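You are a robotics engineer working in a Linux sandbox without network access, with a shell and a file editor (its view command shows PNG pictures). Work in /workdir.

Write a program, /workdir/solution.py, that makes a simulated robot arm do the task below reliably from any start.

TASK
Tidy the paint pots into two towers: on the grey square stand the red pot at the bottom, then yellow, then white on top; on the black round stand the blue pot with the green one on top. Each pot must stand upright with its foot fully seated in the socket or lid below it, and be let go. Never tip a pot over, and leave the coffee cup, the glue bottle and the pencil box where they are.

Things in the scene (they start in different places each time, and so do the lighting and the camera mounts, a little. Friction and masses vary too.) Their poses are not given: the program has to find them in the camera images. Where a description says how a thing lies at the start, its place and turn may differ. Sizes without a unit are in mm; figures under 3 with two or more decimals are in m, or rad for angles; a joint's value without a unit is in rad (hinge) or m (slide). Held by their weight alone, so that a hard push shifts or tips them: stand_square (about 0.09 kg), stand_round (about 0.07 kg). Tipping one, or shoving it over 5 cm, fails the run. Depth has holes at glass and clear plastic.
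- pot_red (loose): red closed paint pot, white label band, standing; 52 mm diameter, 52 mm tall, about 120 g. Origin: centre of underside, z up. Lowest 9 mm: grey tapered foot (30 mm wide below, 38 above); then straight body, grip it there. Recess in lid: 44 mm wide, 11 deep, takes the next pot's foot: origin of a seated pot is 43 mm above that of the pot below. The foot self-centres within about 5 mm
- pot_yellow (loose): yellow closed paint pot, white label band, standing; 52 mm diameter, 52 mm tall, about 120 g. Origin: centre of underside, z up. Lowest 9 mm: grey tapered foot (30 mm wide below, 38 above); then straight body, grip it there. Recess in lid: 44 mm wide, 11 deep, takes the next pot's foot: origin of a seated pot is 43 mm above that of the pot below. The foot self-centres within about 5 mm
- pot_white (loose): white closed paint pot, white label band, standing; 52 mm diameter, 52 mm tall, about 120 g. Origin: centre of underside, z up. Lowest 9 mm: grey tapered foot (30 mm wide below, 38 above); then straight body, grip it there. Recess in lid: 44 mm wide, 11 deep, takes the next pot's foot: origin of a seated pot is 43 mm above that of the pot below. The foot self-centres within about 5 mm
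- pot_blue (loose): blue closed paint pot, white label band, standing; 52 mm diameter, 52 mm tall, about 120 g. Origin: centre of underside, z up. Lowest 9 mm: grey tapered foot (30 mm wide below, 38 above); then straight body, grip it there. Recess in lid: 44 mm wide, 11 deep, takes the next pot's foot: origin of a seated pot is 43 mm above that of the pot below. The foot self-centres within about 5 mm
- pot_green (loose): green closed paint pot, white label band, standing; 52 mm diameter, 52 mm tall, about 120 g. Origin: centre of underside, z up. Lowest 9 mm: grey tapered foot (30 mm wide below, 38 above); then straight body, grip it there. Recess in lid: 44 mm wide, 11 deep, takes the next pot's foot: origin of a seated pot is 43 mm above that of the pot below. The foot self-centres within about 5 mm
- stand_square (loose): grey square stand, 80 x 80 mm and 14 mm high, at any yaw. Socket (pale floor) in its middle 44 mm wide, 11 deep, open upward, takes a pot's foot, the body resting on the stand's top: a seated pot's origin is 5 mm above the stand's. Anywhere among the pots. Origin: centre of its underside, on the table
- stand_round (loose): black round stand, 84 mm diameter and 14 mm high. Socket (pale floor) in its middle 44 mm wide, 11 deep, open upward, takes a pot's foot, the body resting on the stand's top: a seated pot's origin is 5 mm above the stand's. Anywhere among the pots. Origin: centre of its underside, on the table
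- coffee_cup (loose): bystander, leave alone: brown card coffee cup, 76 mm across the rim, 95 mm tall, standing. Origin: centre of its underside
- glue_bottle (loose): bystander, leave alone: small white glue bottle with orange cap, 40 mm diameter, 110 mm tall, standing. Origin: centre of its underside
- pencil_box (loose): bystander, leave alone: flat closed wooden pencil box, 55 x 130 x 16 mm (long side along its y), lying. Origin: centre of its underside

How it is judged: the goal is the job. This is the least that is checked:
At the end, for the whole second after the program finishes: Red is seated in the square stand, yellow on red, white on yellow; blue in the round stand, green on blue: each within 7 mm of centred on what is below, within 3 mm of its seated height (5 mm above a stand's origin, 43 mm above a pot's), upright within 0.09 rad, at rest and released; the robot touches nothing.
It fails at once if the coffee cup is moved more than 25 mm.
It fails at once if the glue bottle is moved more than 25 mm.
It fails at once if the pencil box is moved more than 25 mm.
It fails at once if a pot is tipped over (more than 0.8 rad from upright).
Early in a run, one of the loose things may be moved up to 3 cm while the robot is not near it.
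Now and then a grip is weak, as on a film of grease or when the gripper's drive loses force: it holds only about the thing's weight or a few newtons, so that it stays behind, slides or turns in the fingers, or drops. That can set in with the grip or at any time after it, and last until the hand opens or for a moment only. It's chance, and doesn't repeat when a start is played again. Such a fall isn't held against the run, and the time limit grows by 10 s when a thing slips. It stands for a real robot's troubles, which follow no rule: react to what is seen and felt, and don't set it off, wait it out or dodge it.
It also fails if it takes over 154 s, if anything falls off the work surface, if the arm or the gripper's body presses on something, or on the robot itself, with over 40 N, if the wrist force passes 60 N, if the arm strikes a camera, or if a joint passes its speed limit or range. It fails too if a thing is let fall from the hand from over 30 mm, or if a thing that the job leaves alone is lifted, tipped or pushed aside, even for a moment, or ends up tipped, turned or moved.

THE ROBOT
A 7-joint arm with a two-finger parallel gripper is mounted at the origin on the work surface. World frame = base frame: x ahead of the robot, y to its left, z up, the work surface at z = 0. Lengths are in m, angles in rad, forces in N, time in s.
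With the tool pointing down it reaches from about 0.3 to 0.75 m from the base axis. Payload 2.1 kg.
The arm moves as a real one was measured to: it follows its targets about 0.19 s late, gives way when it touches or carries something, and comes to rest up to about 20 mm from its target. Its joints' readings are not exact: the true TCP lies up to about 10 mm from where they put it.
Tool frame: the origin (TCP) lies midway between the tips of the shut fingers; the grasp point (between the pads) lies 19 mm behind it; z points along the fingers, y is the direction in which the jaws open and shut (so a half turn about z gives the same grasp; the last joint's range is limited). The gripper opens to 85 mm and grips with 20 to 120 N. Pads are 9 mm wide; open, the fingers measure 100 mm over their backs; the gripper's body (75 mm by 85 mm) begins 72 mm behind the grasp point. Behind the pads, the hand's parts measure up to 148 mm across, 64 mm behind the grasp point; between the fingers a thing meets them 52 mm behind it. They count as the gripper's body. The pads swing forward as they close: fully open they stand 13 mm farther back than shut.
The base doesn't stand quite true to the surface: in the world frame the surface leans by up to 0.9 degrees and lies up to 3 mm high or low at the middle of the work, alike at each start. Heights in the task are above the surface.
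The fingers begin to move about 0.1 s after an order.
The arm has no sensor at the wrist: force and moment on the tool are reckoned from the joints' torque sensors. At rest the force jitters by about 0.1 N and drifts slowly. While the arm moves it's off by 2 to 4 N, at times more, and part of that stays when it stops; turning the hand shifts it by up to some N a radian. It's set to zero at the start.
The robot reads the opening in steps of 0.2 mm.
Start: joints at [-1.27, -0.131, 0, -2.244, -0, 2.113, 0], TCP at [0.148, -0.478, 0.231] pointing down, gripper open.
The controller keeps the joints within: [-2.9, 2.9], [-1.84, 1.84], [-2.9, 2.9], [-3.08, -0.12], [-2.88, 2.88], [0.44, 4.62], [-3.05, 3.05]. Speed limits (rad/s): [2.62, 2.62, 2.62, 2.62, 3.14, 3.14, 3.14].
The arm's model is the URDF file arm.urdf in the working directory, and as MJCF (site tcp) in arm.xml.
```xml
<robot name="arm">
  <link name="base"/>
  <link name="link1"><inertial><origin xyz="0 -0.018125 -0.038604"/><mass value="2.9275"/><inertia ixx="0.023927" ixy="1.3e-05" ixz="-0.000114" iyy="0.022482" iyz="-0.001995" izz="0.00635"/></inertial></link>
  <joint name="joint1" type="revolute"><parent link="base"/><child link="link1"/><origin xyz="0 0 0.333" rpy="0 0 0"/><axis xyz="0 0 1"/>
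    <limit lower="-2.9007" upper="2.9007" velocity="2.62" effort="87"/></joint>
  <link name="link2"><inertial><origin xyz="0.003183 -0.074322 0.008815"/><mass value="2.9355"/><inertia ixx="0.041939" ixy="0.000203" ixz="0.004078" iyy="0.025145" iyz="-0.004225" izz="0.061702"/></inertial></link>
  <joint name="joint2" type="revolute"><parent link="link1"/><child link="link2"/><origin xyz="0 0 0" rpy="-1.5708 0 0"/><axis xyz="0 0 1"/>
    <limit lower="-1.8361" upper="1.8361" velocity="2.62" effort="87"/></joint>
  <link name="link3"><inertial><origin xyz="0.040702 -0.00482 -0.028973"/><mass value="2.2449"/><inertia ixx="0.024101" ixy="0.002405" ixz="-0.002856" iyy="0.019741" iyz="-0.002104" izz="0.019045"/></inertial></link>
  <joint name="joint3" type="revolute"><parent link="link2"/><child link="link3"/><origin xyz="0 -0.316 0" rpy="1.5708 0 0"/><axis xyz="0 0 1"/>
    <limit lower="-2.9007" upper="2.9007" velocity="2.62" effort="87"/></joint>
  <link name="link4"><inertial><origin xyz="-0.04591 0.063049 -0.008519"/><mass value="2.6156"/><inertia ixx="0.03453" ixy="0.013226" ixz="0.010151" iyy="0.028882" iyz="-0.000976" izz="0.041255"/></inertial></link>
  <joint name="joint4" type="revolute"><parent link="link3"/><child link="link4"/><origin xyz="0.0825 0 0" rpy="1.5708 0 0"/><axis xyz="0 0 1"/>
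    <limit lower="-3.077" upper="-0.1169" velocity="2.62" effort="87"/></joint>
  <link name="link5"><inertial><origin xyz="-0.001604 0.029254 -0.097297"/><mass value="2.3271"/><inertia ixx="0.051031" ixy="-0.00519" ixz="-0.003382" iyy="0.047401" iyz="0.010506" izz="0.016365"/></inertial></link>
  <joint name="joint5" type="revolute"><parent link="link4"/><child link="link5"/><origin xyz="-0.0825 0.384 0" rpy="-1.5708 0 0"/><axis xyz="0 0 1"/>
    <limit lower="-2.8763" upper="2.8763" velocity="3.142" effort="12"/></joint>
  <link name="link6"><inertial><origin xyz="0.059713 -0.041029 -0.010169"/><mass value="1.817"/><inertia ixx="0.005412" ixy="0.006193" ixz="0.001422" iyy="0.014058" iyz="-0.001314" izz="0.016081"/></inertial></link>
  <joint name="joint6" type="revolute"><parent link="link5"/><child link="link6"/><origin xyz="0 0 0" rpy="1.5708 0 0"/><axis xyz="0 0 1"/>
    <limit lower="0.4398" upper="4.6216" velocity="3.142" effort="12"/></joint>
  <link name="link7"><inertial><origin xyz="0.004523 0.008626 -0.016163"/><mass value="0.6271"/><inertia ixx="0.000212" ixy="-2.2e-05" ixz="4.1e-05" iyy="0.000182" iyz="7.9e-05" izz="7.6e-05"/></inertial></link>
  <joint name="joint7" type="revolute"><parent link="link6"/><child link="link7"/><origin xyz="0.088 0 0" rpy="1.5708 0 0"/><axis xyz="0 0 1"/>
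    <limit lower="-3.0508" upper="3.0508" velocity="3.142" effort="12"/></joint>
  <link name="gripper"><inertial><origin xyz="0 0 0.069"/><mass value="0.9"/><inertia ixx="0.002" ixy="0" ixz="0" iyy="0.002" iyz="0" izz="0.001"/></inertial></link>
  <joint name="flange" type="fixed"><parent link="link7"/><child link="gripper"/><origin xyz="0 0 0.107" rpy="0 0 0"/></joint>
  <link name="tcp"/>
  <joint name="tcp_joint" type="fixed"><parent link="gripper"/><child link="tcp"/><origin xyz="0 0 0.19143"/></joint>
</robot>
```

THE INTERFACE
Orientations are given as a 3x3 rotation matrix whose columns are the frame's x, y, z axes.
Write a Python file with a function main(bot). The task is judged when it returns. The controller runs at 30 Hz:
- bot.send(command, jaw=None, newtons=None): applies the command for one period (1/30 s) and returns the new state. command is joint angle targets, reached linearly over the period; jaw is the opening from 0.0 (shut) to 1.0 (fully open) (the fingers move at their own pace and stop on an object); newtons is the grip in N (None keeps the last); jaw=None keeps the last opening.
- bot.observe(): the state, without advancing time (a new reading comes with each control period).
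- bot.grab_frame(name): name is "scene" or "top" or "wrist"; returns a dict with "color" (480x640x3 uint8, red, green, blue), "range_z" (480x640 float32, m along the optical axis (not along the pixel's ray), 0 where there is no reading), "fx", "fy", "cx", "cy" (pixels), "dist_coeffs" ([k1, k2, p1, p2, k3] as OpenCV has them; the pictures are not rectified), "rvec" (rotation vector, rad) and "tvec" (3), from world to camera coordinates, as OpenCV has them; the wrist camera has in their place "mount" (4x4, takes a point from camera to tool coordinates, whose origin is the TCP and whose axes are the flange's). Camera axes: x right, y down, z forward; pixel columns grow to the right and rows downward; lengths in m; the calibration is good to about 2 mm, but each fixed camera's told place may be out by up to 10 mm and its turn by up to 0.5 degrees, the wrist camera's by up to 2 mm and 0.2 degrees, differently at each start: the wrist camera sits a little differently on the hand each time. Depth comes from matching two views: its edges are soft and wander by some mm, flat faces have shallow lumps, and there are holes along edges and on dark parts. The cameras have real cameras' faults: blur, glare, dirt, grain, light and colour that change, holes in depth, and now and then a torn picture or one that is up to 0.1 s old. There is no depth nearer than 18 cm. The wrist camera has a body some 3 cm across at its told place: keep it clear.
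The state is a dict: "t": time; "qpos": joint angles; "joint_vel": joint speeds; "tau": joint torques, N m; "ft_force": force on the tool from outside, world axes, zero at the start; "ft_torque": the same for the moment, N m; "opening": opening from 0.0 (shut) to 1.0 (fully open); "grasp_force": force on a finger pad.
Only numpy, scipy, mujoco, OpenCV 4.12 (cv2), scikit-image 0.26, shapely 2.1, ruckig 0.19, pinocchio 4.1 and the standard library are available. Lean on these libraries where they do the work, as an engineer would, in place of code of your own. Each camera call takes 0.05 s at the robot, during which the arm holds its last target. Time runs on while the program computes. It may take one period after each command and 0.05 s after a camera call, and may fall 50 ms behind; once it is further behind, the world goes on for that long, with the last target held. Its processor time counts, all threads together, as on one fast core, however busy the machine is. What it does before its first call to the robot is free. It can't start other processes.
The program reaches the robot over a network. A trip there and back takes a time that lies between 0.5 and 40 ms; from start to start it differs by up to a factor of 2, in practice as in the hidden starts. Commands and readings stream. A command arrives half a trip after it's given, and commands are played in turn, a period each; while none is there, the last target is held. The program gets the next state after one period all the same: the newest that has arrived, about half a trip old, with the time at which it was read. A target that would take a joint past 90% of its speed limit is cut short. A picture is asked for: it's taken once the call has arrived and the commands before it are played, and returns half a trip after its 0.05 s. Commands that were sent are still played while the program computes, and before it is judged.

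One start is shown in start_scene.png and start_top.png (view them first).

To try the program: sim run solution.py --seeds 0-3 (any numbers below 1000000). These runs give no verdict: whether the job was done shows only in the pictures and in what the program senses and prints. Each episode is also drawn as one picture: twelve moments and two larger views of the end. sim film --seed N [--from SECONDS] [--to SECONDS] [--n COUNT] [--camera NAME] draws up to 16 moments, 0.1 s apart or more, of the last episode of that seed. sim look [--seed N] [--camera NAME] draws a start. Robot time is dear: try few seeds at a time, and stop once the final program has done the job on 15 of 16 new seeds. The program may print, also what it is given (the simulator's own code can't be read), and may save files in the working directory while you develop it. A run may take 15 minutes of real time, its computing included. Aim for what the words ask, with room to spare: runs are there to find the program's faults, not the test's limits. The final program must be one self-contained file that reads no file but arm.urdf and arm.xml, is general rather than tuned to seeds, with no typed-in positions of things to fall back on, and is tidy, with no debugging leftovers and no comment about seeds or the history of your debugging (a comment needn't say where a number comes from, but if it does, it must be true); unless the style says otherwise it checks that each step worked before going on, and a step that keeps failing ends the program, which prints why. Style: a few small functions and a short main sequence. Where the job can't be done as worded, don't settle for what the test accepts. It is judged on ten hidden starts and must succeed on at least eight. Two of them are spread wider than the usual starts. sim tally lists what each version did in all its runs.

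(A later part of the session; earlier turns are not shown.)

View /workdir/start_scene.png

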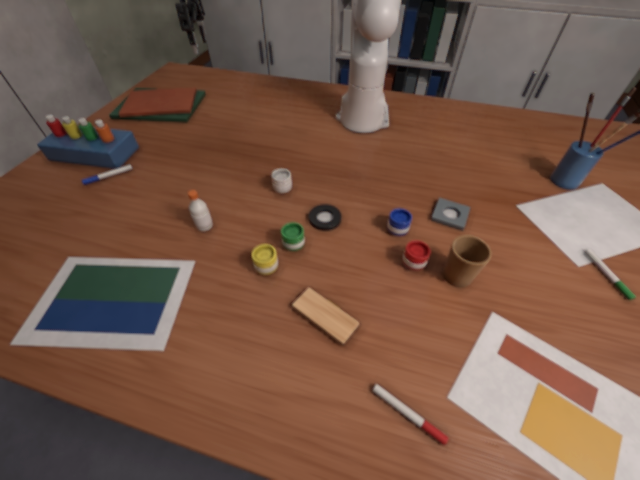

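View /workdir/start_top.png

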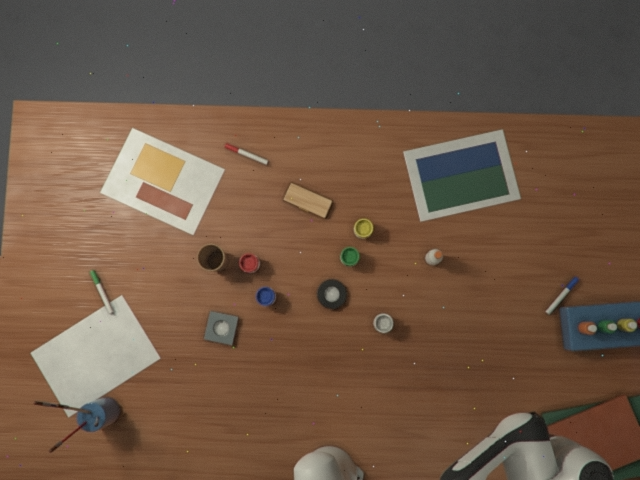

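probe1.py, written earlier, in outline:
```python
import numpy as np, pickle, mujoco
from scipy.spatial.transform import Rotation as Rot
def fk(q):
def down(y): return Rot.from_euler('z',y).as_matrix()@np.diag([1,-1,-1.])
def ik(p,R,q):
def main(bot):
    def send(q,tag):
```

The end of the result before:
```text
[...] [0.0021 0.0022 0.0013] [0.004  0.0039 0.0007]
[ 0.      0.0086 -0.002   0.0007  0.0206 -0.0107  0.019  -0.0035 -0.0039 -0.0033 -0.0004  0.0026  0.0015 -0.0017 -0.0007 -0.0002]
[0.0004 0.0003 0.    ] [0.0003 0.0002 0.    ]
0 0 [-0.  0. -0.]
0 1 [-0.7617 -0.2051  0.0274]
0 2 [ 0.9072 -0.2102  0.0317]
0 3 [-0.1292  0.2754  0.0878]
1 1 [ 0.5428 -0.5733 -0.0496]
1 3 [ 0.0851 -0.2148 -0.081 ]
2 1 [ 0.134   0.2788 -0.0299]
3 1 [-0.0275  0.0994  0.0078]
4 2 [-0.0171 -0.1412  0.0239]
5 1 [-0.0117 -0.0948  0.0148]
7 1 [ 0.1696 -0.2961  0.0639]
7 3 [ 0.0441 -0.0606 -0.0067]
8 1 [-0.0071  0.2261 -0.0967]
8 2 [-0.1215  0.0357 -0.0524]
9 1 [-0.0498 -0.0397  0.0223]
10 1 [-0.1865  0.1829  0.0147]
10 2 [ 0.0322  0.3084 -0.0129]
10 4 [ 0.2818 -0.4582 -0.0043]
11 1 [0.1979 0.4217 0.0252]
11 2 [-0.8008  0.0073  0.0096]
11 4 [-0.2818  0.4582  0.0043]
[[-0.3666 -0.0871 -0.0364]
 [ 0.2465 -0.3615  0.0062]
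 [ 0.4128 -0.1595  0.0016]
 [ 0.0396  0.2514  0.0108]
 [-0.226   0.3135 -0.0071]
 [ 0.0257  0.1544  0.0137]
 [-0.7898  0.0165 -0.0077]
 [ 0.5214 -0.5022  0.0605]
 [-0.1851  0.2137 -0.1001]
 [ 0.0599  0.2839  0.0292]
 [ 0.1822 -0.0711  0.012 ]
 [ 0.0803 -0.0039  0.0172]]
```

```bash
cd /workdir; cat > armsim.py <<'E'
import pickle,numpy as np,mujoco
from scipy.optimize import least_squares
np.set_printoptions(suppress=True,precision=3,linewidth=170)
class Sim:
    def __init__(s,q,x,delay=1):
        s.m=mujoco.MjModel.from_xml_path('arm.xml');s.m.opt.gravity[:]=0;s.m.opt.timestep=1/300;s.d=mujoco.MjData(s.m)
        s.m.dof_frictionloss[:]=np.abs(x[:7]);s.m.dof_solimp[:,:2]=.999;s.m.dof_solref[:,0]=.007;s.x=x;s.d.qpos[:]=q;s.c=q.copy();s.Q=[q.copy()]*delay;s.J=np.zeros((6,7));s.t=0
        mujoco.mj_forward(s.m,s.d);s.F=np.zeros(3)
    def send(s,c,jaw=None,newtons=None):
        s.Q.append(np.array(c));c=s.Q.pop(0);x=s.x;J=s.J
        mujoco.mj_jacBody(s.m,s.d,J[:3],J[3:],8)
        K=J.T@np.diag([750*x[14]]*3+[15*x[15]]*3)@J+np.diag([40,30,50,25,35,25,10])*x[16]
        B=J.T@np.diag([37*x[17]]*3+[2*x[18]]*3)@J+np.diag([4,6,5,5,3,2,1])*x[19]
        for i in range(10):
            s.d.qfrc_applied[:]=K@(s.c+(c-s.c)*(i+1)/10-s.d.qpos)-B@s.d.qvel+x[7:14]+J[:3].T@s.F
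            mujoco.mj_step(s.m,s.d)
        s.c=c;s.t+=1/30;return s.observe()
    def observe(s): return dict(t=s.t,qpos=s.d.qpos.copy(),joint_vel=s.d.qvel.copy(),ft_force=np.zeros(3),opening=1.,grasp_force=0)
if __name__=='__main__':
    L=pickle.load(open('data/p1.pkl','rb'))['log']
    c=np.array([l[1]+l[2] for l in L]);q=np.array([l[3]['qpos'] for l in L])
    def f(x):
        s=Sim(q[0],x);return (np.array([s.send(a)['qpos'] for a in c])-q).ravel()
    x=np.r_[.5,.8,.5,.8,.5,.5,.25,np.zeros(7),np.ones(6)]
    print(f(x).reshape(-1,7).std(0)*1e3)
    from scipy.optimize import approx_fprime
    o=least_squares(lambda x:np.r_[f(x),(x[16]-1)*1],x,jac=lambda x:np.vstack([approx_fprime(x,f,.01),np.eye(20)[16]]),max_nfev=25)
    print(o.x,f(o.x).reshape(-1,7).std(0)*1e3);np.save('data/arm.npy',o.x)
E
time python armsim.py
```

```text
[16.258 12.215  4.158  9.933  0.021 10.095 28.329]
[ 0.694  0.601  0.576  0.724  0.2    0.56   0.176  0.051  0.998  0.074 -0.685  0.001  0.08   0.039  0.342  0.188  0.965  0.892  0.325  1.515] [2.224 3.087 1.24  3.257 0.144 2.09  5.852]

real	1m32.521s
user	1m35.432s
sys	0m0.225s
```

```bash
cd /workdir; cat > tune.py <<'E'
import numpy as np,itertools
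from armsim import Sim
from probe1 import fk,ik,down
x=np.load('data/arm.npy')
FR=np.array([.008,.018,.008,.022,.0,.022,.014])
def run(lead,kp,ki,ff,delay,sg):
    q=ik(np.array([.5,-.2,.17]),down(0),np.array([0,0,0,-2.2,0,2.2,0.]));s=Sim(q,x,delay);p=np.array([.5,-.2,.17]);y=0;I=np.zeros(7);st=s.observe();dr=np.zeros(7);out=[]
    for g,gy,T in(([.6,.2,.17],1,1.6),([.6,.2,.02],1,1.3),([.6,.2,.15],1,1),([.38,-.1,.15],-.5,1.6),([.34,-.08,.15],-.5,.6),([.34,-.08,.06],-.5,1)):
        g=np.array(g);n=int(T*30);E=[]
        for i in range(1,n+46):
            u=min(i/n,1);u=u**3*(10-15*u+6*u*u);pp=p+u*(g-p)
            qn=ik(pp,down(y+u*(gy-y)),q);e=q-st['qpos'];I+=ki/30*np.clip(e,-.01,.01)+sg/30*FR*np.clip(e/.002,-1,1);dr=np.clip(dr+(qn-q)/.001,-1,1)
            st=s.send(qn+lead*30*(qn-q)+kp*e+I+ff*FR*dr);q=qn;E.append(fk(st['qpos'])[0]-pp)
        E=np.array(E)*1e3;N=np.linalg.norm(E,axis=1);bad=np.nonzero(N>1)[0]
        out.append([np.linalg.norm(E[:n,:2],axis=1).max(),N[n],N[n+6],N[n+12],N[-10:].max()]);p=g;y=gy
    o=np.array(out);return o[[1,5],0].max(),o[:,1:].mean(0),o[:,1:].max(0)
for lead,kp,ki,ff,sg in [(.17,0,2,0,0),(.17,1,4,0,0),(.17,1,4,.8,0),(.17,2,6,.8,0),(.17,2,10,0,0),(.17,1,4,1,0),(.17,1,3,.8,1),(.17,2,4,.8,1),(.17,1.5,4,0,2),(.17,3,8,.8,0),(.17,2,3,1,0)]:
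    for dl in(1,2): print(lead,kp,ki,ff,sg,dl,*[np.round(a,1) for a in run(lead,kp,ki,ff,dl,sg)])
E
python tune.py
```

```text
0.17 0 2 0 0 1 12.9 [14.2  8.9  5.9  1.6] [22.9 15.7 10.1  2.6]
0.17 0 2 0 0 2 14.4 [17.7 12.3  8.2  2.4] [26.6 20.3 14.1  3.4]
0.17 1 4 0 0 1 7.4 [5.7 5.1 3.6 1.2] [9.6 7.4 4.6 1.5]
0.17 1 4 0 0 2 7.9 [9.4 6.8 4.3 1.1] [16.8  9.   5.5  2.2]
0.17 1 4 0.8 0 1 10.5 [8.9 6.9 6.  2.4] [15.9 10.7 11.6  6.6]
0.17 1 4 0.8 0 2 11.1 [13.6  9.5  7.4  3.5] [22.9 15.  15.8 11.9]
0.17 2 6 0.8 0 1 5.0 [5.8 4.5 2.9 0.9] [7.6 6.8 5.  1.3]
0.17 2 6 0.8 0 2 161.5 [42.4 45.7 55.1 87.5] [101.6 115.4 129.9 200.4]
0.17 2 10 0 0 1 4.5 [3.5 4.7 2.2 1.5] [ 6.6 10.4  4.6  4.8]
0.17 2 10 0 0 2 494.6 [144.8 213.5 294.3 422.1] [306.2 481.1 669.1 655.4]
0.17 1 4 1 0 1 12.4 [11.2  8.4  7.3  3.6] [18.2 17.  17.4 12.8]
0.17 1 4 1 0 2 12.8 [15.2 10.3  8.3  4.3] [25.1 18.8 18.8 13.5]
0.17 1 3 0.8 1 1 9.3 [9.6 8.3 6.2 2.9] [15.9 16.3 16.6  9.7]
0.17 1 3 0.8 1 2 9.3 [12.2  9.9  6.4  3. ] [20.  14.8 13.   5.4]
0.17 2 4 0.8 1 1 5.2 [6.3 5.  3.  0.5] [8.8 8.  6.6 0.9]
0.17 2 4 0.8 1 2 7.9 [9.7 8.6 7.1 6.2] [16.7 14.3 14.9 15. ]
0.17 1.5 4 0 2 1 6.0 [5.7 4.5 2.4 2.2] [10.5  7.5  4.   5.1]
0.17 1.5 4 0 2 2 10.2 [7.3 5.4 5.1 5.3] [18.1  8.3 10.1 11.9]
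0.17 3 8 0.8 0 1 877.5 [521.2 557.  525.3 659.3] [874.2 860.8 792.  965.1]
0.17 3 8 0.8 0 2 1596.1 [ 748.4  865.3  796.5 1228. ] [1337.1 1538.5 1574.  1589.7]
0.17 2 3 1 0 1 7.0 [5.9 4.5 4.3 2. ] [9.2 8.  7.2 3.4]
0.17 2 3 1 0 2 8.7 [7.6 6.1 6.8 3.1] [14.8  8.2 14.4  6.4]
```

```bash
cd /workdir; cat > tune.py <<'E'
import numpy as np,itertools,collections
from armsim import Sim
from probe1 import fk,ik,down
from multiprocessing import Pool
x=np.load('data/arm.npy')
FR=np.array([.008,.018,.008,.022,.0,.022,.014])
def run(lag,kp,ki,ff,sg,delay):
    q=ik(np.array([.5,-.2,.17]),down(0),np.array([0,0,0,-2.2,0,2.2,0.]));s=Sim(q,x,delay);p=np.array([.5,-.2,.17]);y=0;I=np.zeros(7);st=s.observe();dr=np.zeros(7);out=[]
    H=collections.deque([q]*lag,lag)
    for g,gy,T in(([.6,.2,.17],1,1.6),([.6,.2,.02],1,1.4),([.6,.2,.15],1,1.1),([.38,-.1,.15],-.5,1.6),([.34,-.08,.15],-.5,.7),([.34,-.08,.06],-.5,1.1),([.34,-.08,.17],-.5,1),([.65,-.2,.17],.5,1.6),([.65,-.2,.02],.5,1.4)):
        g=np.array(g);n=int(T*30);E=[]
        for i in range(1,n+31):
            u=min(i/n,1);u=u**3*(10-15*u+6*u*u);pp=p+u*(g-p)
            qn=ik(pp,down(y+u*(gy-y)),q);e=np.mean(H,0)-st['qpos'];I+=ki/30*np.clip(e,-.01,.01)+sg/30*FR*np.clip(e/.002,-1,1)
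            dr=np.clip(dr+(qn-q)/.002,-1,1)
            st=s.send(qn+kp*e+I+ff*FR*dr);q=qn;H.append(q);E.append(fk(st['qpos'])[0]-g)
        E=np.array(E)*1e3;N=np.linalg.norm(E,axis=1)
        out.append([np.linalg.norm(E[:,:2],axis=1)[n//2:].max(),N[n+6],N[n+12],N[n+18],N[-5:].max()]);p=g;y=gy
    o=np.array(out);return np.r_[o[[1,5,8],0].max(),o[:,1:].mean(0),o[:,1:].max(0)]
def both(a): return np.maximum(run(*a,0),np.maximum(run(*a,1),run(*a,2)))
A=list(itertools.product((8,10,12),(0,.5,1),(1,3),(0,.5,.8),(0,1,2)))
R=Pool(4).map(both,A)
for i in np.argsort([r[0]/2+r[2]+r[3]+r[7]/2+r[8]/2 for r in R])[:15]:print(A[i],R[i].round(1))
E
time OMP_NUM_THREADS=1 python tune.py
```

```text
(12, 1, 1, 0, 0) [3.6 2.6 2.2 2.  1.7 4.5 3.7 3.4 3.1]
(12, 1, 3, 0, 0) [5.2 2.8 2.2 2.1 2.  6.3 4.6 4.5 4.6]
(10, 1, 1, 0, 0) [4.8 3.3 2.8 2.6 2.2 6.1 5.6 5.2 4.4]
(12, 1, 1, 0, 1) [6.2 2.2 2.2 2.  2.  5.8 5.3 5.3 5.7]
(12, 1, 3, 0.5, 0) [4.5 4.2 3.2 3.  2.4 7.4 5.6 5.1 4.9]
(8, 1, 1, 0, 0) [5.8 4.1 3.  2.8 2.6 7.  5.7 5.1 4.8]
(12, 0.5, 1, 0, 0) [5.2 4.2 3.1 2.9 2.6 6.7 5.9 5.6 4.9]
(10, 1, 1, 0, 1) [6.8 4.1 2.6 2.7 2.8 6.8 5.6 5.5 5.8]
(10, 1, 3, 0, 0) [7.2 4.7 3.1 2.8 2.5 8.3 5.4 5.  4.9]
(12, 1, 1, 0.5, 1) [4.8 3.8 3.6 3.4 3.5 6.  6.3 6.4 5.4]
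(8, 1, 3, 0, 0) [7.8 6.1 3.4 3.1 2.9 9.3 5.8 5.3 4.6]
(12, 0.5, 3, 0, 0) [8.5 5.3 3.7 2.7 2.3 8.9 7.3 5.2 5.2]
(12, 1, 1, 0.5, 0) [4.9 4.7 3.9 3.9 3.7 6.8 6.2 6.1 5.4]
(8, 1, 1, 0, 1) [7.6 4.9 3.3 3.2 3.2 7.3 6.1 5.9 5.9]
(12, 1, 1, 0, 2) [5.6 4.1 3.6 3.6 3.9 8.5 6.9 6.9 6.7]

real	1m49.203s
user	6m41.004s
sys	0m0.273s
```

```bash
cd /workdir; cat > armsim.py <<'E'
import pickle,numpy as np,mujoco,sys
from scipy.optimize import least_squares,approx_fprime
np.set_printoptions(suppress=True,precision=3,linewidth=170)
class Sim:
    def __init__(s,q,x,delay=1):
        s.m=mujoco.MjModel.from_xml_path('arm.xml');s.m.opt.gravity[:]=0;s.m.opt.timestep=1/240;s.d=mujoco.MjData(s.m);s.m.opt.integrator=3
        s.m.dof_frictionloss[:]=np.abs(x[:7]);s.m.dof_solimp[:,:2]=.999;s.m.dof_solref[:,0]=.009;s.x=x;s.d.qpos[:]=q;s.c=q.copy();s.Q=[q.copy()]*delay;s.J=np.zeros((6,7));s.t=0
        s.m.dof_damping[:]=np.array([4,6,5,5,3,2,1])*np.abs(x[19:26])
        mujoco.mj_forward(s.m,s.d);s.F=np.zeros(3)
    def send(s,c,jaw=None,newtons=None):
        s.Q.append(np.array(c));c=s.Q.pop(0);x=s.x;J=s.J
        mujoco.mj_jacBody(s.m,s.d,J[:3],J[3:],8)
        K=J.T@np.diag([750*x[14]]*3+[15*x[15]]*3)@J+np.diag([40,30,50,25,35,25,10])*x[16]
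        B=J.T@np.diag([37*x[17]]*3+[2*x[18]]*3)@J
        for i in range(8):
            s.d.qfrc_applied[:]=K@(s.c+(c-s.c)*(i+1)/8-s.d.qpos)-B@s.d.qvel+x[7:14]+J[:3].T@s.F
            mujoco.mj_step(s.m,s.d)
        s.c=c;s.t+=1/30;return s.observe()
    def observe(s): return dict(t=s.t,qpos=s.d.qpos.copy(),joint_vel=s.d.qvel.copy(),ft_force=np.zeros(3),opening=1.,grasp_force=0)
if __name__=='__main__':
    dl=int(sys.argv[1]);k0=float(sys.argv[2])
    L=pickle.load(open('data/p1.pkl','rb'))['log']
    c=np.array([l[1]+l[2] for l in L]);q=np.array([l[3]['qpos'] for l in L])
    def f(x):
        s=Sim(q[0],x,dl);return (np.array([s.send(a)['qpos'] for a in c])-q).ravel()
    x=np.r_[.7,.7,.6,.8,.5,.56,.2,0,1,0,-.7,0,.1,.04,k0,k0/2,1,1,.3,np.ones(7)*1.5]
    o=least_squares(lambda x:np.r_[f(x),(x[16]-1)*1],x,jac=lambda x:np.vstack([approx_fprime(x,f,.01),np.eye(26)[16]]),max_nfev=30)
    print(dl,k0,o.x,f(o.x).reshape(-1,7).std(0)*1e3);np.save(f'data/arm{dl}_{k0}.npy',o.x)
E
export OMP_NUM_THREADS=1; for d in 0 1; do for k in 0.4 1.0; do python armsim.py $d $k & done; done; wait
```

```text
0 0.4 [ 0.567  0.637  0.635  0.714  0.31   0.474  0.115  0.071  0.781  0.029 -0.53   0.01   0.112  0.034  0.262 -0.088  0.943  0.833 -0.081  1.978  1.261  3.582  1.173  1.488
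  2.099  1.838] [ 2.75   2.774  1.222  3.33   0.015  3.273 10.027]
1 0.4 [   0.678    0.728    0.561    0.734 -236.827    0.541    0.159    0.072    0.915    0.072   -0.634   -0.009    0.09     0.04     0.315    0.11     0.976    0.807
    0.205    1.724    1.182    7.29     1.095  -68.295    1.734    1.583] [1.393 1.943 0.896 2.397 0.018 1.92  5.525]
0 1.0 [ 0.633  0.63   0.494  0.686 -0.034  0.51   0.138  0.053  0.698  0.06  -0.463 -0.008  0.115  0.038  0.217  0.031  0.951  0.636  0.103  1.981  1.249  9.683  1.177 17.693
  2.096  1.86 ] [ 2.232  2.767  1.219  3.224  0.85   3.336 10.047]
1 1.0 [  0.679   0.728   0.557   0.734   0.131   0.541   0.16    0.072   0.915   0.073  -0.634  -0.028   0.09    0.04    0.315   0.111   0.976   0.807   0.206   1.724   1.182
   7.47    1.095 -92.491   1.734   1.583] [1.39  1.943 0.897 2.397 0.075 1.92  5.524]
```

```bash
cd /workdir; cat > tune.py <<'E'
import numpy as np,itertools,collections
from armsim import Sim
from probe1 import fk,ik,down
from multiprocessing import Pool
x=np.load('data/arm1_1.0.npy');x[4]=.5;x[11]=0;x[21]=1.4;x[23]=1.4
FR=np.array([.008,.018,.008,.022,.015,.022,.014])
def run(lag,kp,ki,cl,sg,delay):
    q=ik(np.array([.5,-.2,.17]),down(0),np.array([0,0,0,-2.2,0,2.2,0.]));s=Sim(q,x,delay);p=np.array([.5,-.2,.17]);y=0;I=np.zeros(7);st=s.observe();dr=np.zeros(7);out=[]
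    H=collections.deque([q]*lag,lag)
    for g,gy,T in(([.6,.2,.17],1,1.6),([.6,.2,.06],1,1.1),([.6,.2,.02],1,.9),([.6,.2,.15],1,1.1),([.38,-.1,.15],-.5,1.6),([.34,-.08,.09],-.5,1),([.34,-.08,.06],-.5,1.1),([.34,-.08,.17],-.5,1),([.65,-.2,.17],.5,1.6),([.65,-.2,.06],.5,1.1),([.65,-.2,.02],.5,.9)):
        g=np.array(g);n=int(T*30);E=[]
        for i in range(1,n+25):
            u=min(i/n,1);u=u**3*(10-15*u+6*u*u);pp=p+u*(g-p)
            qn=ik(pp,down(y+u*(gy-y)),q);e=np.mean(H,0)-st['qpos'];I+=ki/30*np.clip(e,-cl,cl)*(1 if np.abs(qn-H[0]).max()*30/lag<sg else 0)
            st=s.send(qn+kp*e+I);q=qn;H.append(q);E.append(fk(st['qpos'])[0]-g)
        E=np.array(E)*1e3;N=np.linalg.norm(E,axis=1)
        out.append([np.linalg.norm(E[:,:2],axis=1).max(),N[n+6],N[n+12],N[n+18],N[-1]]);p=g;y=gy
    o=np.array(out);return np.r_[o[[2,6,10],0].max(),o[:,1:].mean(0),o[[1,2,5,6,9,10],1:].max(0)]
def both(a): return np.maximum(run(*a,1),run(*a,2))
A=list(itertools.product((12,14),(.5,1,1.5),(2,4,7),(.004,.02),(.25,9)))
R=Pool(4).map(both,A)
for i in np.argsort([r[0]+r[2]+r[3]+r[7]/2+r[8]/2 for r in R])[:15]:print(A[i],R[i].round(1))
E
time OMP_NUM_THREADS=1 python tune.py
```

```text
(14, 1.5, 2, 0.02, 0.25) [2.3 2.4 1.7 1.4 1.1 2.9 2.  1.4 1.4]
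(12, 1.5, 4, 0.02, 0.25) [3.4 1.7 1.1 1.2 0.7 2.4 1.7 1.3 1.1]
(14, 1.5, 4, 0.02, 0.25) [2.9 2.4 1.5 1.4 1.3 3.2 1.4 1.4 1.1]
(12, 1.5, 2, 0.02, 0.25) [3.  1.8 1.4 1.4 1.  2.4 1.8 1.6 1.6]
(14, 1.5, 2, 0.02, 9) [2.7 3.1 1.5 1.7 1.4 3.8 1.8 1.7 1.5]
(12, 1.5, 2, 0.02, 9) [3.  2.4 1.4 1.7 1.5 2.2 1.7 1.5 1.4]
(12, 1.5, 4, 0.004, 9) [3.1 2.1 1.7 1.7 1.3 2.6 2.3 2.3 1.8]
(14, 1, 2, 0.02, 9) [3.4 3.  2.  1.4 1.4 3.3 2.5 2.4 1.8]
(14, 1, 4, 0.02, 9) [3.9 4.1 2.2 1.5 1.1 5.  2.5 1.6 1.2]
(14, 1, 2, 0.02, 0.25) [3.8 2.5 1.9 1.5 1.3 3.6 2.4 2.1 1.8]
(14, 1.5, 2, 0.004, 9) [3.  2.8 2.1 1.9 1.8 3.2 2.8 2.4 2.3]
(14, 1.5, 2, 0.004, 0.25) [2.8 2.8 2.2 1.9 1.8 3.6 3.1 2.4 2.3]
(14, 1.5, 4, 0.004, 0.25) [2.9 2.7 2.3 1.9 1.6 3.7 3.5 2.5 2.1]
(12, 1.5, 4, 0.004, 0.25) [3.3 2.1 2.  1.8 1.6 3.3 3.1 2.6 2.5]
(12, 1.5, 2, 0.004, 9) [3.3 1.9 1.9 2.  1.7 3.1 2.8 2.6 2.6]

real	0m22.945s
user	1m20.425s
sys	0m0.145s
```

```bash
cd /workdir; cat > solution.py <<'E'
"""Stack five paint pots into two towers, guided by the wrist camera.

A survey from above finds the things and calibrates the arm against the table. From then on all poses are in the
table's frame: z = 0 is its surface. A hand pose is (x, y, z, yaw) of the TCP, with the tool pointing straight down.
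"""
from collections import deque
from dataclasses import dataclass, field

import cv2
import mujoco
import numpy as np
import ruckig
from scipy.optimize import least_squares, linear_sum_assignment
from scipy.spatial.transform import Rotation
from skimage.feature import peak_local_max

JOB = [("red", "square"), ("blue", "round"), ("green", "blue"), ("yellow", "red"), ("white", "yellow")]
POTS, STANDS = ("red", "yellow", "white", "blue", "green"), ("square", "round")
TRIES = 4

POT_RADIUS, POT_HEIGHT, FOOT = 0.026, 0.052, 0.009
STAND_HEIGHT, RECESS_RADIUS, RECESS_DEPTH = 0.014, 0.022, 0.011

DT = 1 / 30
STROKE, JAW_OPEN, GRIP_NEWTONS = 0.085, 0.074, 50
GRIP_HEIGHT = 0.016  # TCP above the origin of the pot it grips
MAX_REACH = 0.75
# Boxes around the hand's parts: half sizes along tool x and y, and height of the underside above the TCP.
HAND = [(0.012, 0.047, 0.0), (0.020, 0.062, 0.040), (0.022, 0.074, 0.060), (0.043, 0.043, 0.085)]
HELD_POT = (POT_RADIUS, POT_RADIUS, -GRIP_HEIGHT)
# Survey poses: azimuth, radius, height, and the hand's turn from the radial direction.
SURVEY = [(-0.65, 0.50, 0.40, -1.2), (-0.35, 0.52, 0.40, 0.0), (-0.05, 0.52, 0.40, 1.4), (0.30, 0.52, 0.40, 0.0),
          (0.62, 0.50, 0.40, 1.2), (0.20, 0.58, 0.26, -0.3), (-0.10, 0.45, 0.26, -1.5)]


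class StepFailed(Exception):
    """A step did not have the effect it should."""


def transform(rotvec, shift):
    T = np.eye(4)
    T[:3, :3], T[:3, 3] = Rotation.from_rotvec(rotvec).as_matrix(), shift
    return T


def apply(T, points):
    return points @ T[:3, :3].T + T[:3, 3]


def to_polar(pose):
    azimuth = np.arctan2(pose[1], pose[0])
    return np.array([azimuth, np.hypot(pose[0], pose[1]), pose[2], pose[3] - azimuth])


def from_polar(polar):
    azimuth, radius, z, turn = polar
    return np.array([radius * np.cos(azimuth), radius * np.sin(azimuth), z, azimuth + turn])


# ---------------------------------------------------------------- arm

class Arm:
    """Calibrated kinematics, and joint tracking that makes up for the arm's friction and sag."""

    def __init__(self, bot):
        self.model = mujoco.MjModel.from_xml_path("arm.xml")
        self.data = mujoco.MjData(self.model)
        self.bot, self.state = bot, bot.observe()
        self.q = np.array(self.state["qpos"])
        self.recent = deque([self.q] * 12, maxlen=12)  # their mean is where the lagging arm should be by now
        self.bias = np.zeros(7)
        self.holding = False
        self.set_calibration(np.zeros(15))

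    def set_calibration(self, errors):
        """errors: readings of joints 2 to 7, the base's lean (2) and height, the camera's turn (3) and shift (3)."""
        self.joint_error = np.r_[0, errors[:6]]
        self.base = transform([*errors[6:8], 0], [0, 0, errors[8]])
        self.mount_error = transform(errors[9:12], errors[12:15])

    def tool(self, q):
        self.data.qpos[:] = q + self.joint_error
        mujoco.mj_kinematics(self.model, self.data)
        T = np.eye(4)
        T[:3, :3], T[:3, 3] = self.data.site_xmat[0].reshape(3, 3), self.data.site_xpos[0]
        return self.base @ T

    def camera(self, q, mount):
        return self.tool(q) @ mount @ self.mount_error

    def pose(self, q=None):
        """The hand's pose at joints q, by default the measured ones."""
        T = self.tool(self.state["qpos"] if q is None else q)
        azimuth = np.arctan2(T[1, 3], T[0, 3])
        turn = np.angle(complex(T[0, 0], T[1, 0]) * np.exp(-1j * azimuth))
        return np.r_[T[:3, 3], azimuth + turn]

    def ik(self, pose):
        """Joints for a pose, near the present ones; joint 3 stays put."""
        goal = Rotation.from_euler("xz", [np.pi, pose[3]]).as_matrix()
        q, free, jac = self.q.copy(), [0, 1, 3, 4, 5, 6], np.zeros((6, 7))
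        for _ in range(20):
            T = self.tool(q)
            error = np.r_[pose[:3] - T[:3, 3], Rotation.from_matrix(goal @ T[:3, :3].T).as_rotvec()]
            if np.abs(error).max() < 2e-5:
                return q
            mujoco.mj_comPos(self.model, self.data)
            mujoco.mj_jacSite(self.model, self.data, jac[:3], jac[3:], 0)
            q[free] += np.linalg.solve(jac[:, free], error)
        raise StepFailed(f"{pose.round(3)} is out of reach")

    def gap(self):
        return self.state["opening"] * STROKE

    def step(self, q, **jaw):
        """Track q for one period."""
        error = np.mean(self.recent, axis=0) - self.state["qpos"]
        if np.abs(q - self.recent[0]).max() < 0.1:
            self.bias = np.clip(self.bias + 4 * DT * np.clip(error, -0.02, 0.02), -0.08, 0.08)
        self.q = q
        self.recent.append(q)
        self.state = self.bot.send(q + self.bias + 1.2 * np.clip(error, -0.03, 0.03), **jaw)
        if self.holding and abs(self.gap() - 2 * POT_RADIUS) > 0.006:
            self.holding = False
            raise StepFailed("the pot slipped out of the fingers")

    def path(self, goal, speed):
        """Poses, a period apart, along a line in polar coordinates from the present target to the goal."""
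        move, trajectory = ruckig.InputParameter(4), ruckig.Trajectory(4)
        move.current_position, move.target_position = to_polar(self.pose(self.q)), to_polar(goal)
        move.max_velocity = [2 * speed, speed, speed, 1.7]
        move.max_acceleration = [2.0, 1.0, 1.0, 5.0]
        move.max_jerk = [12.0, 6.0, 6.0, 30.0]
        move.synchronization = ruckig.Synchronization.Phase
        ruckig.Ruckig(4).calculate(move, trajectory)
        return [from_polar(trajectory.at_time(t)[0]) for t in np.arange(DT, trajectory.duration + DT, DT)]

    def move(self, goal, speed=0.4):
        for pose in self.path(goal, speed):
            self.step(self.ik(pose))

    def move_to_height(self, z, speed=0.3):
        x, y, _, yaw = self.pose(self.q)
        self.move(np.array([x, y, z, yaw]), speed)

    def settle(self, tolerance):
        """Wait until the TCP has stayed near its target, and nearly still, for a few periods."""
        trail = deque(maxlen=5)
        for _ in range(60):
            self.step(self.q)
            trail.append(self.pose()[:3] - self.pose(self.q)[:3])
            if len(trail) == 5 and np.linalg.norm(trail[-1]) < tolerance and np.ptp(trail, axis=0).max() < 0.0007:
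                return

    def lower(self, z, speed, newtons):
        """Go straight down to z. Stop, and return True, if something pushes back."""
        x, y, _, yaw = self.pose(self.q)
        free = self.state["ft_force"][2]
        poses = self.path(np.array([x, y, z, yaw]), speed)
        for pose in poses + poses[-1:] * 8:
            self.step(self.ik(pose))
            if self.state["ft_force"][2] - free > newtons:
                self.q = self.ik(np.array([x, y, self.pose()[2], yaw]))
                self.recent.extend([self.q] * 12)
                return True
        return False

    def set_jaw(self, gap):
        """Order a gap between the pads and wait until the fingers stop."""
        self.holding = False
        gaps = deque(maxlen=4)
        for i in range(60):
            self.step(self.q, jaw=gap / STROKE, newtons=GRIP_NEWTONS)
            gaps.append(self.gap())
            if i > 8 and np.ptp(gaps) < 0.0003:
                return


# ---------------------------------------------------------------- vision

@dataclass(eq=False)
class Thing:
    shape: str  # "pot", "square" or "round"
    origin: np.ndarray
    tilt: float = 0.0
    colours: list = field(default_factory=list)

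    @property
    def top(self):
        return self.origin[2] + (POT_HEIGHT if self.shape == "pot" else STAND_HEIGHT)

    @property
    def seat(self):
        """Where the origin of a pot seated on this thing lies."""
        return np.r_[self.origin[:2], self.top - FOOT]


def intrinsics(frame):
    return np.array([[frame["fx"], 0, frame["cx"]], [0, frame["fy"], frame["cy"]], [0, 0, 1]])


def point_cloud(frame):
    """Points in camera coordinates and their colours, for every other row and column."""
    v, u = (2 * i for i in np.nonzero(frame["range_z"][::2, ::2]))
    rays = cv2.undistortPoints(np.c_[u, v].astype(np.float32)[:, None], intrinsics(frame), frame["dist_coeffs"])[:, 0]
    return np.c_[rays, np.ones(len(u))] * frame["range_z"][v, u, None], frame["color"][v, u]


def level(camera, points):
    """The camera pose, corrected so that the table it sees is the plane z = 0."""
    sample = apply(camera, points[::10])
    design = np.c_[sample[:, :2] - camera[:2, 3], np.ones(len(sample))]
    plane = np.zeros(3)
    for band in (0.03, 0.012, 0.005, 0.0025, 0.0025):
        flat = np.abs(design @ plane - sample[:, 2]) < band
        plane = np.linalg.lstsq(design[flat], sample[flat, 2], rcond=None)[0]
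    foot = np.r_[camera[:2, 3], 0]
    return transform([-plane[1], plane[0], 0], foot) @ transform([0, 0, 0], -foot - [0, 0, plane[2]]) @ camera


def surface_distance(shape, pose, points):
    """Signed distance of points from a pot (x, y, z, lean x, lean y) or a stand (x, y, yaw) on the table."""
    if shape == "pot":
        x, y, z = ((points - pose[:3] - [0, 0, POT_HEIGHT]) @ Rotation.from_rotvec([*pose[3:], 0]).as_matrix()).T
        side = np.hypot(x, y) - POT_RADIUS
    else:
        x, y, z = ((points - [*pose[:2], STAND_HEIGHT]) @ Rotation.from_rotvec([0, 0, pose[2]]).as_matrix()).T
        side = np.hypot(x, y) - 0.042 if shape == "round" else np.maximum(abs(x), abs(y)) - 0.040
    recess = np.minimum(RECESS_RADIUS - np.hypot(x, y), z + RECESS_DEPTH)
    return np.minimum(points[:, 2], np.maximum(np.maximum(side, z), recess))


def fit(shape, pose, points):
    """The pose that fits the points best, and the share of them that then lie on the surface."""
    points = points[::max(1, len(points) // 1000)]
    for scale in (0.003, 0.001):
        result = least_squares(lambda p: surface_distance(shape, p, points), pose, loss="cauchy", f_scale=scale,
                               x_scale="jac", max_nfev=15, ftol=1e-4)
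        pose = result.x
    return pose, np.mean(np.abs(result.fun) < 0.002)


def candidates(points, inner, outer):
    """Places (x, y) where the points, seen from above, fill most of a ring with these radii."""
    cell, cells = 0.004, 450
    grid = np.zeros((cells, cells), np.float32)
    grid[tuple(np.clip(points[:, :2] / cell + cells / 2, 0, cells - 1).astype(int).T)] = 1
    radius = np.hypot(*np.mgrid[-12:13, -12:13]) * cell
    ring = ((radius >= inner) & (radius <= outer)).astype(np.float32)
    filled = cv2.GaussianBlur(cv2.filter2D(grid, -1, ring / ring.sum()), (0, 0), 1)
    return (peak_local_max(filled, min_distance=8, threshold_abs=0.4) + 0.5 - cells / 2) * cell


def surrounds(points, centre):
    """Whether the points lie on nearly all sides of the centre."""
    angles = np.arctan2(*(points[:, :2] - centre[:2]).T)
    return np.count_nonzero(np.histogram(angles, 12, (-np.pi, np.pi))[0] >= 2) >= 10


def detect_pots(points, colours):
    raised = points[:, 2] > 0.025
    points, colours = points[raised], colours[raised]
    for xy in candidates(points, 0, POT_RADIUS):
        near = np.linalg.norm(points[:, :2] - xy, axis=1) < POT_RADIUS + 0.008
        top = np.percentile(points[near, 2], 92)
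        near &= points[:, 2] > top - 0.035
        pose, share = fit("pot", np.r_[xy, top - POT_HEIGHT, 0, 0], points[near])
        lid = near & (points[:, 2] > top - 0.014)
        if share > 0.75 and surrounds(points[lid], pose):
            yield Thing("pot", pose[:3], np.hypot(*pose[3:]), [np.median(colours[lid], axis=0)])


def detect_stands(points):
    points = points[points[:, 2] < 0.02]
    deck = points[np.abs(points[:, 2] - STAND_HEIGHT) < 0.004]
    for xy in candidates(deck, RECESS_RADIUS + 0.002, 0.040):
        near = points[np.linalg.norm(points[:, :2] - xy, axis=1) < 0.058]
        fits = [(shape, *fit(shape, np.r_[xy, yaw], near))
                for shape, yaw in (("round", 0), ("square", 0), ("square", 0.52), ("square", 1.05))]
        shape, pose, share = max(fits, key=lambda f: f[2])
        rim = deck[np.linalg.norm(deck[:, :2] - pose[:2], axis=1) < 0.040]
        if share > 0.8 and surrounds(rim, pose):
            yield Thing(shape, np.r_[pose[:2], 0])


def likeness(thing, name):
    """How well a thing suits a name: by shape for the stands, by colour for the pots."""
    if name in STANDS or thing.shape != "pot":
        return 1 if thing.shape == name else -10
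    r, g, b = np.median([c / c.max() for c in thing.colours], axis=0)
    return {"red": r - max(g, b), "green": g - max(r, b), "blue": b - max(r, g), "yellow": min(r, g) - b,
            "white": 0.3 - np.ptp([r, g, b])}[name]


class Scene:
    """What is known of the table: the pots and stands, and points on anything else that is tall."""

    def __init__(self, arm):
        self.arm, self.things, self.views = arm, [], []
        self.tall = np.zeros((0, 3))

    def look(self):
        """Update the scene from a wrist picture, and return the things seen in it."""
        self.arm.settle(0.01)
        frame = self.arm.bot.grab_frame("wrist")
        q = self.arm.bot.observe()["qpos"]
        points, colours = point_cloud(frame)
        camera = level(self.arm.camera(q, frame["mount"]), points)
        points = apply(camera, points)
        radius = np.linalg.norm(points[:, :2], axis=1)
        keep = (radius > 0.22) & (radius < 0.85) & (points[:, 2] > -0.01) & (points[:, 2] < 0.17)
        points, colours = points[keep], colours[keep]
        seen = [self.track(thing) for thing in [*detect_pots(points, colours), *detect_stands(points)]]
        self.note_tall(points[points[:, 2] > POT_HEIGHT + 0.01])
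        tops = {thing: apply(np.linalg.inv(camera), thing.seat) for thing in seen}
        self.views.append((q, frame["mount"], camera, tops))
        return seen

    def track(self, found):
        """Merge a detection into the known thing at about that place, or else add it."""
        close = [t for t in self.things if t.shape == found.shape and abs(t.top - found.top) < 0.03
                 and np.linalg.norm(t.origin[:2] - found.origin[:2]) < 0.045]
        if not close:
            self.things.append(found)
            return found
        thing = min(close, key=lambda t: np.linalg.norm(t.origin - found.origin))
        thing.origin, thing.tilt = found.origin, found.tilt
        thing.colours += found.colours
        return thing

    def note_tall(self, points):
        for thing in self.things:
            if thing.shape == "pot":
                points = points[np.linalg.norm(points[:, :2] - thing.origin[:2], axis=1) > POT_RADIUS + 0.006]
        voxels, counts = np.unique(np.round(points / 0.005), axis=0, return_counts=True)
        self.tall = np.unique(np.r_[self.tall, voxels[counts >= 3] * 0.005], axis=0)

    def named(self):
        names = POTS + STANDS
        scores = np.array([[likeness(t, name) for t in self.things] for name in names])
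        pairs = zip(*linear_sum_assignment(scores, maximize=True))
        return {names[i]: self.things[j] for i, j in pairs if scores[i, j] > -0.15}

    def obstacles(self, ignore):
        """Tops (x, y, z) of columns that the hand must keep out of."""
        angles = np.linspace(0, 2 * np.pi, 16, endpoint=False)
        rim = POT_RADIUS * np.c_[np.cos(angles), np.sin(angles), np.zeros(16)]
        pots = [rim + [*t.origin[:2], t.top] for t in self.things if t.shape == "pot" and t not in ignore]
        return np.vstack([self.tall, *pots])


def calibrate(arm, views):
    """Choose the arm's errors so that all views agree on the table and on where the things are."""
    usual = np.r_[[0.02] * 6, 0.015, 0.015, 0.003, [0.002] * 3, [0.0015] * 3]

    def misfit(errors):
        arm.set_calibration(errors * usual)
        table, places = [], {}
        for q, mount, levelled, tops in views:
            camera = arm.camera(q, mount)
            table += [*(camera[:3, :3] @ levelled[2, :3])[:2] / 0.001, (camera[2, 3] - levelled[2, 3]) / 0.0005]
            for thing, top in tops.items():
                places.setdefault(thing, []).append(apply(camera, top)[:2])
        scatter = [np.ravel(p - np.mean(p, axis=0)) / 0.0007 for p in places.values()]
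        return np.concatenate([errors, table, *scatter])

    rough = least_squares(misfit, np.zeros(15), loss="soft_l1", max_nfev=10).x
    arm.set_calibration(least_squares(misfit, rough, loss="cauchy", f_scale=2, max_nfev=10).x * usual)


# ---------------------------------------------------------------- planning

def clearance(pose, obstacles, parts):
    """Least distance between the hand's parts at a pose and the obstacle columns."""
    x, y, z = np.abs(((obstacles - pose[:3]) @ Rotation.from_rotvec([0, 0, pose[3]]).as_matrix()).T)
    z = obstacles[:, 2] - pose[2]
    return min(np.maximum(np.hypot(np.maximum(x - hx, 0), np.maximum(y - hy, 0)), under - z).min(initial=1)
               for hx, hy, under in parts)


def view_pose(thing, yaw, aside, above):
    return np.r_[thing.origin[:2] + aside * np.array([np.cos(yaw), np.sin(yaw)]), thing.top + above, yaw]


def best_yaw(arm, origin, obstacles):
    """The yaw at which the hand has most room around a pot at this origin; of roomy ones, the least turn."""
    azimuth, radius, _, _ = to_polar(np.r_[origin, 0])
    now = to_polar(arm.pose())[3]

    def merit(turn):
        room = clearance(np.r_[origin + [0, 0, GRIP_HEIGHT], azimuth + turn], obstacles, HAND)
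        overreach = max(0, radius + 0.055 * np.cos(turn) - MAX_REACH)
        return min(room, 0.025) - 0.002 * abs(turn - now) - 0.001 * abs(turn) - overreach

    return azimuth + max(np.linspace(-2, 2, 41), key=merit)


def travel(arm, goal, obstacles):
    """Rise, cross over whatever lies on the way, and come down as near to the goal as there is room."""
    parts = HAND + [HELD_POT] * arm.holding
    route = [from_polar(p) for p in np.linspace(to_polar(arm.pose(arm.q)), to_polar(goal), 30)]
    z = goal[2]
    while min(clearance(np.r_[p[:2], z, p[3]], obstacles, parts) for p in route) < 0.022:
        z += 0.01
    if z > arm.pose()[2] + 0.005:
        arm.move_to_height(z)
    arm.move(np.r_[goal[:2], z, goal[3]])


# ---------------------------------------------------------------- the job

def survey(arm, scene):
    for polar in SURVEY:
        arm.move(from_polar(polar), speed=0.55)
        scene.look()
    calibrate(arm, scene.views)
    for q, mount, _, tops in scene.views:
        for thing, top in tops.items():
            thing.origin[:2] = apply(arm.camera(q, mount), top)[:2]


def inspect(arm, scene, thing, yaw, ignore=()):
    """Measure a thing from close above; with a pot in hand, from a little to the side."""
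    for extra in (0, 0.04, 0.1):
        pose = view_pose(thing, yaw, 0.055 if arm.holding else 0.02, 0.065 + extra)
        travel(arm, pose, scene.obstacles(ignore))
        if thing in scene.look():
            return
    raise StepFailed("cannot see it")


def pick(arm, scene, pot):
    inspect(arm, scene, pot, best_yaw(arm, pot.origin, scene.obstacles([pot])))
    yaw = best_yaw(arm, pot.origin, scene.obstacles([pot]))
    arm.move(np.r_[pot.origin[:2], arm.pose(arm.q)[2], yaw])
    arm.move_to_height(pot.top + 0.005)
    arm.settle(0.002)
    if arm.lower(pot.origin[2] + GRIP_HEIGHT, 0.08, 10):
        raise StepFailed("the fingers met something on the way down")
    arm.settle(0.0012)
    arm.set_jaw(0)
    arm.holding = True
    arm.bot.grab_frame("wrist")


def place(arm, scene, pot, support):
    below = [t for t in scene.things if t is pot or np.linalg.norm(t.origin[:2] - support.origin[:2]) < 0.02]
    inspect(arm, scene, support, best_yaw(arm, support.seat, scene.obstacles(below)), [pot])
    yaw = best_yaw(arm, support.seat, scene.obstacles(below))
    arm.move(np.r_[support.seat[:2], arm.pose(arm.q)[2], yaw])
    arm.move_to_height(support.top + GRIP_HEIGHT + 0.008)
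    arm.settle(0.001)
    arm.bot.grab_frame("wrist")
    hit = arm.lower(support.seat[2] + GRIP_HEIGHT - 0.004, 0.025, 5)
    print("  placed", hit, ((arm.pose()[:3] - support.seat - [0, 0, GRIP_HEIGHT]) * 1e3).round(1))
    pot.origin = support.seat
    arm.set_jaw(JAW_OPEN)
    arm.move_to_height(pot.top + 0.03)
    inspect(arm, scene, pot, yaw)
    print("  seen", ((pot.origin - support.seat) * 1e3).round(1), round(pot.tilt, 3))


def main(bot):
    arm = Arm(bot)
    scene = Scene(arm)
    arm.step(arm.q, jaw=JAW_OPEN / STROKE)
    survey(arm, scene)
    things = scene.named()
    print(arm.state["t"], len(scene.things), {n: t.origin.round(3) for n, t in things.items()}, arm.joint_error.round(4))
    for name, below in JOB:
        pick(arm, scene, things[name])
        print(name, arm.state["t"], arm.gap(), arm.state["grasp_force"])
        place(arm, scene, things[name], things[below])
E
cat > dev.py <<'E'
import pickle,traceback,types,sys,numpy as np
S=types.ModuleType('sol');sys.modules['sol']=S
exec(compile(open('solution.py').read(),'solution.py','exec'),S.__dict__)
class Rec:
    def __init__(s,b): s.b=b;s.log=[];s.fr=[];s.arm=None
    def observe(s): return s.b.observe()
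    def send(s,c,**k):
        st=s.b.send(c,**k);a=s.arm
        s.log.append(dict(st,cmd=np.array(c),ref=a.q,pose=a.pose(st['qpos']),goal=a.pose(a.q),hold=a.holding,fn=sys._getframe(2).f_code.co_name));return st
    def grab_frame(s,n):
        f=s.b.grab_frame(n);a=s.arm;st=s.b.observe()
        s.fr.append(dict(f,name=n,state=st,cam=a.camera(st['qpos'],f['mount']) if n=='wrist' else None,tool=a.tool(st['qpos']),hold=a.holding,fn=sys._getframe(1).f_code.co_name));return f
def main(bot):
    r=Rec(bot);init=S.Arm.__init__
    def i2(self,b): init(self,b);r.arm=self
    S.Arm.__init__=i2
    try: S.main(r)
    except Exception: traceback.print_exc(file=sys.stdout)
    finally:
        k=int(r.fr[0]['color'].sum())%100000;print('rec',k)
        pickle.dump(dict(log=r.log,fr=r.fr),open(f'data/r{k}.pkl','wb'))
E
cat > t0.py <<'E'
import pickle,time,numpy as np,solution as S
np.set_printoptions(suppress=True,precision=4,linewidth=170)
d=pickle.load(open('data/p1.pkl','rb'))
class B:
    i=0
    def observe(s): return d['fr'][s.i][1]
    def grab_frame(s,n): return d['fr'][s.i][0]
b=B();arm=S.Arm(b);arm.settle=lambda t:0;sc=S.Scene(arm)
f0=S.fit
def f1(sh,p,P):
    r=f0(sh,p,P);print('     ',sh,r,len(P));return r
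S.fit=f1
for b.i in range(12):
    t=time.process_time();seen=sc.look();print(b.i,round(time.process_time()-t,2),[(x.shape,x.origin) for x in seen])
    if b.i==3:S.fit=f0
t=time.process_time();S.calibrate(arm,sc.views);print(time.process_time()-t,arm.joint_error,len(sc.things),len(sc.tall));print({n:(t.origin,round(S.likeness(t,n),2)) for n,t in sc.named().items()})
E
python t0.py
```

```text
      pot (array([ 0.5429, -0.1377,  0.0007, -0.0269, -0.0075]), np.float64(0.9177570093457944)) 535
      pot (array([ 0.3704, -0.2363,  0.0004,  0.0185, -0.0274]), np.float64(0.9727148703956344)) 733
      pot (array([ 0.6105,  0.0217,  0.0001,  0.0118, -0.019 ]), np.float64(0.9230769230769231)) 572
      pot (array([ 0.4822,  0.0521,  0.0004, -0.0123,  0.0378]), np.float64(0.8888888888888888)) 522
      round (array([ 5.7759e-01, -2.5918e-01,  4.7075e+15]), np.float64(0.9002597402597402)) 1925
      square (array([ 0.5774, -0.2591, -0.0689]), np.float64(0.824935064935065)) 1925
      square (array([ 0.5781, -0.2593,  0.7024]), np.float64(0.8332467532467532)) 1925
      square (array([ 0.5778, -0.2592,  1.1025]), np.float64(0.8477922077922078)) 1925
0 0.28 [('pot', array([ 0.5429, -0.1377,  0.0007])), ('pot', array([ 0.3704, -0.2363,  0.0004])), ('pot', array([0.6105, 0.0217, 0.0001])), ('pot', array([0.4822, 0.0521, 0.0004])), ('round', array([ 0.5776, -0.2592,  0.    ]))]
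      pot (array([ 0.6263,  0.0285,  0.0005, -0.0244,  0.0024]), np.float64(0.8745454545454545)) 550
      pot (array([ 0.5571, -0.132 ,  0.0006,  0.054 ,  0.0329]), np.float64(0.8704061895551257)) 517
      pot (array([ 0.4985,  0.0585,  0.0004, -0.0529,  0.0159]), np.float64(0.9389671361502347)) 426
      pot (array([ 0.6426,  0.3692,  0.0438, -0.2004, -0.0691]), np.float64(0.7897310513447433)) 409
      round (array([ 4.0299e-01,  3.1804e-01, -2.9262e+16]), np.float64(0.819672131147541)) 2440
      square (array([0.4032, 0.3188, 0.2592]), np.float64(0.9114754098360656)) 2440
      square (array([0.4032, 0.3188, 0.2592]), np.float64(0.9114754098360656)) 2440
      square (array([0.403 , 0.3185, 1.8038]), np.float64(0.9057377049180327)) 2440
1 0.27 [('pot', array([0.6263, 0.0285, 0.0005])), ('pot', array([ 0.5571, -0.132 ,  0.0006])), ('pot', array([0.4985, 0.0585, 0.0004])), ('square', array([0.4032, 0.3188, 0.    ]))]
      pot (array([ 0.4945,  0.0629,  0.0001,  0.0083, -0.0035]), np.float64(0.9894339622641509)) 1325
      pot (array([0.6221, 0.0338, 0.0003, 0.    , 0.0079]), np.float64(0.9816612729234089)) 927
      round (array([ 3.9819e-01,  3.2117e-01, -8.1816e+18]), np.float64(0.8901384083044983)) 4622
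      square (array([0.3979, 0.3215, 0.2557]), np.float64(0.9775086505190311)) 4622
      square (array([0.3979, 0.3215, 0.2558]), np.float64(0.9775086505190311)) 4622
      square (array([0.3979, 0.3215, 1.8266]), np.float64(0.9775086505190311)) 4622
2 0.22 [('pot', array([0.4945, 0.0629, 0.0001])), ('pot', array([0.6221, 0.0338, 0.0003])), ('square', array([0.3979, 0.3215, 0.    ]))]
      pot (array([ 0.4881,  0.06  ,  0.0001, -0.0045, -0.0058]), np.float64(0.9846022241231822)) 1169
      pot (array([ 0.5492, -0.1284,  0.0003,  0.0017,  0.001 ]), np.float64(0.9818702290076335)) 1048
3 0.11 [('pot', array([0.4881, 0.06  , 0.0001]))]
4 0.29 [('pot', array([ 0.5423, -0.1307,  0.0001])), ('pot', array([0.6102, 0.0292, 0.0001])), ('pot', array([0.4812, 0.0584, 0.0001]))]
5 0.1 [('pot', array([0.4881, 0.0599, 0.0002])), ('pot', array([ 0.5492, -0.1287,  0.0002]))]
6 0.15 [('pot', array([ 0.548 , -0.1292,  0.0003]))]
7 0.1 [('pot', array([0.6174, 0.0301, 0.0002])), ('pot', array([0.4886, 0.0586, 0.    ]))]
8 0.14 [('pot', array([ 0.549 , -0.1308,  0.0002])), ('pot', array([0.4881, 0.0583, 0.0002]))]
9 0.12 [('pot', array([0.488 , 0.0599, 0.    ])), ('pot', array([ 0.5491, -0.1286,  0.0003]))]
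10 0.28 [('pot', array([ 0.5497, -0.1327,  0.0005])), ('pot', array([0.6034, 0.2606, 0.0002])), ('pot', array([0.4891, 0.0567, 0.0003]))]
11 0.27 [('pot', array([ 0.5493, -0.1328,  0.0006])), ('pot', array([0.4899, 0.0569, 0.0002])), ('pot', array([0.6034, 0.2614, 0.0001]))]
0.21926162499999968 [ 0.      0.0085 -0.0006  0.0016  0.0201 -0.0123  0.0198] 7 123
{'red': (array([ 0.5493, -0.1328,  0.0006]), np.float64(0.51)), 'yellow': (array([0.4899, 0.0569, 0.0002]), np.float64(0.28)), 'white': (array([0.6034, 0.2614, 0.0001]), np.float64(0.24)), 'blue': (array([ 0.3704, -0.2363,  0.0004]), np.float64(0.29)), 'green': (array([0.6174, 0.0301, 0.0002]), np.float64(0.31)), 'square': (array([0.3979, 0.3215, 0.    ]), 1), 'round': (array([ 0.5776, -0.2592,  0.    ]), 1)}
```

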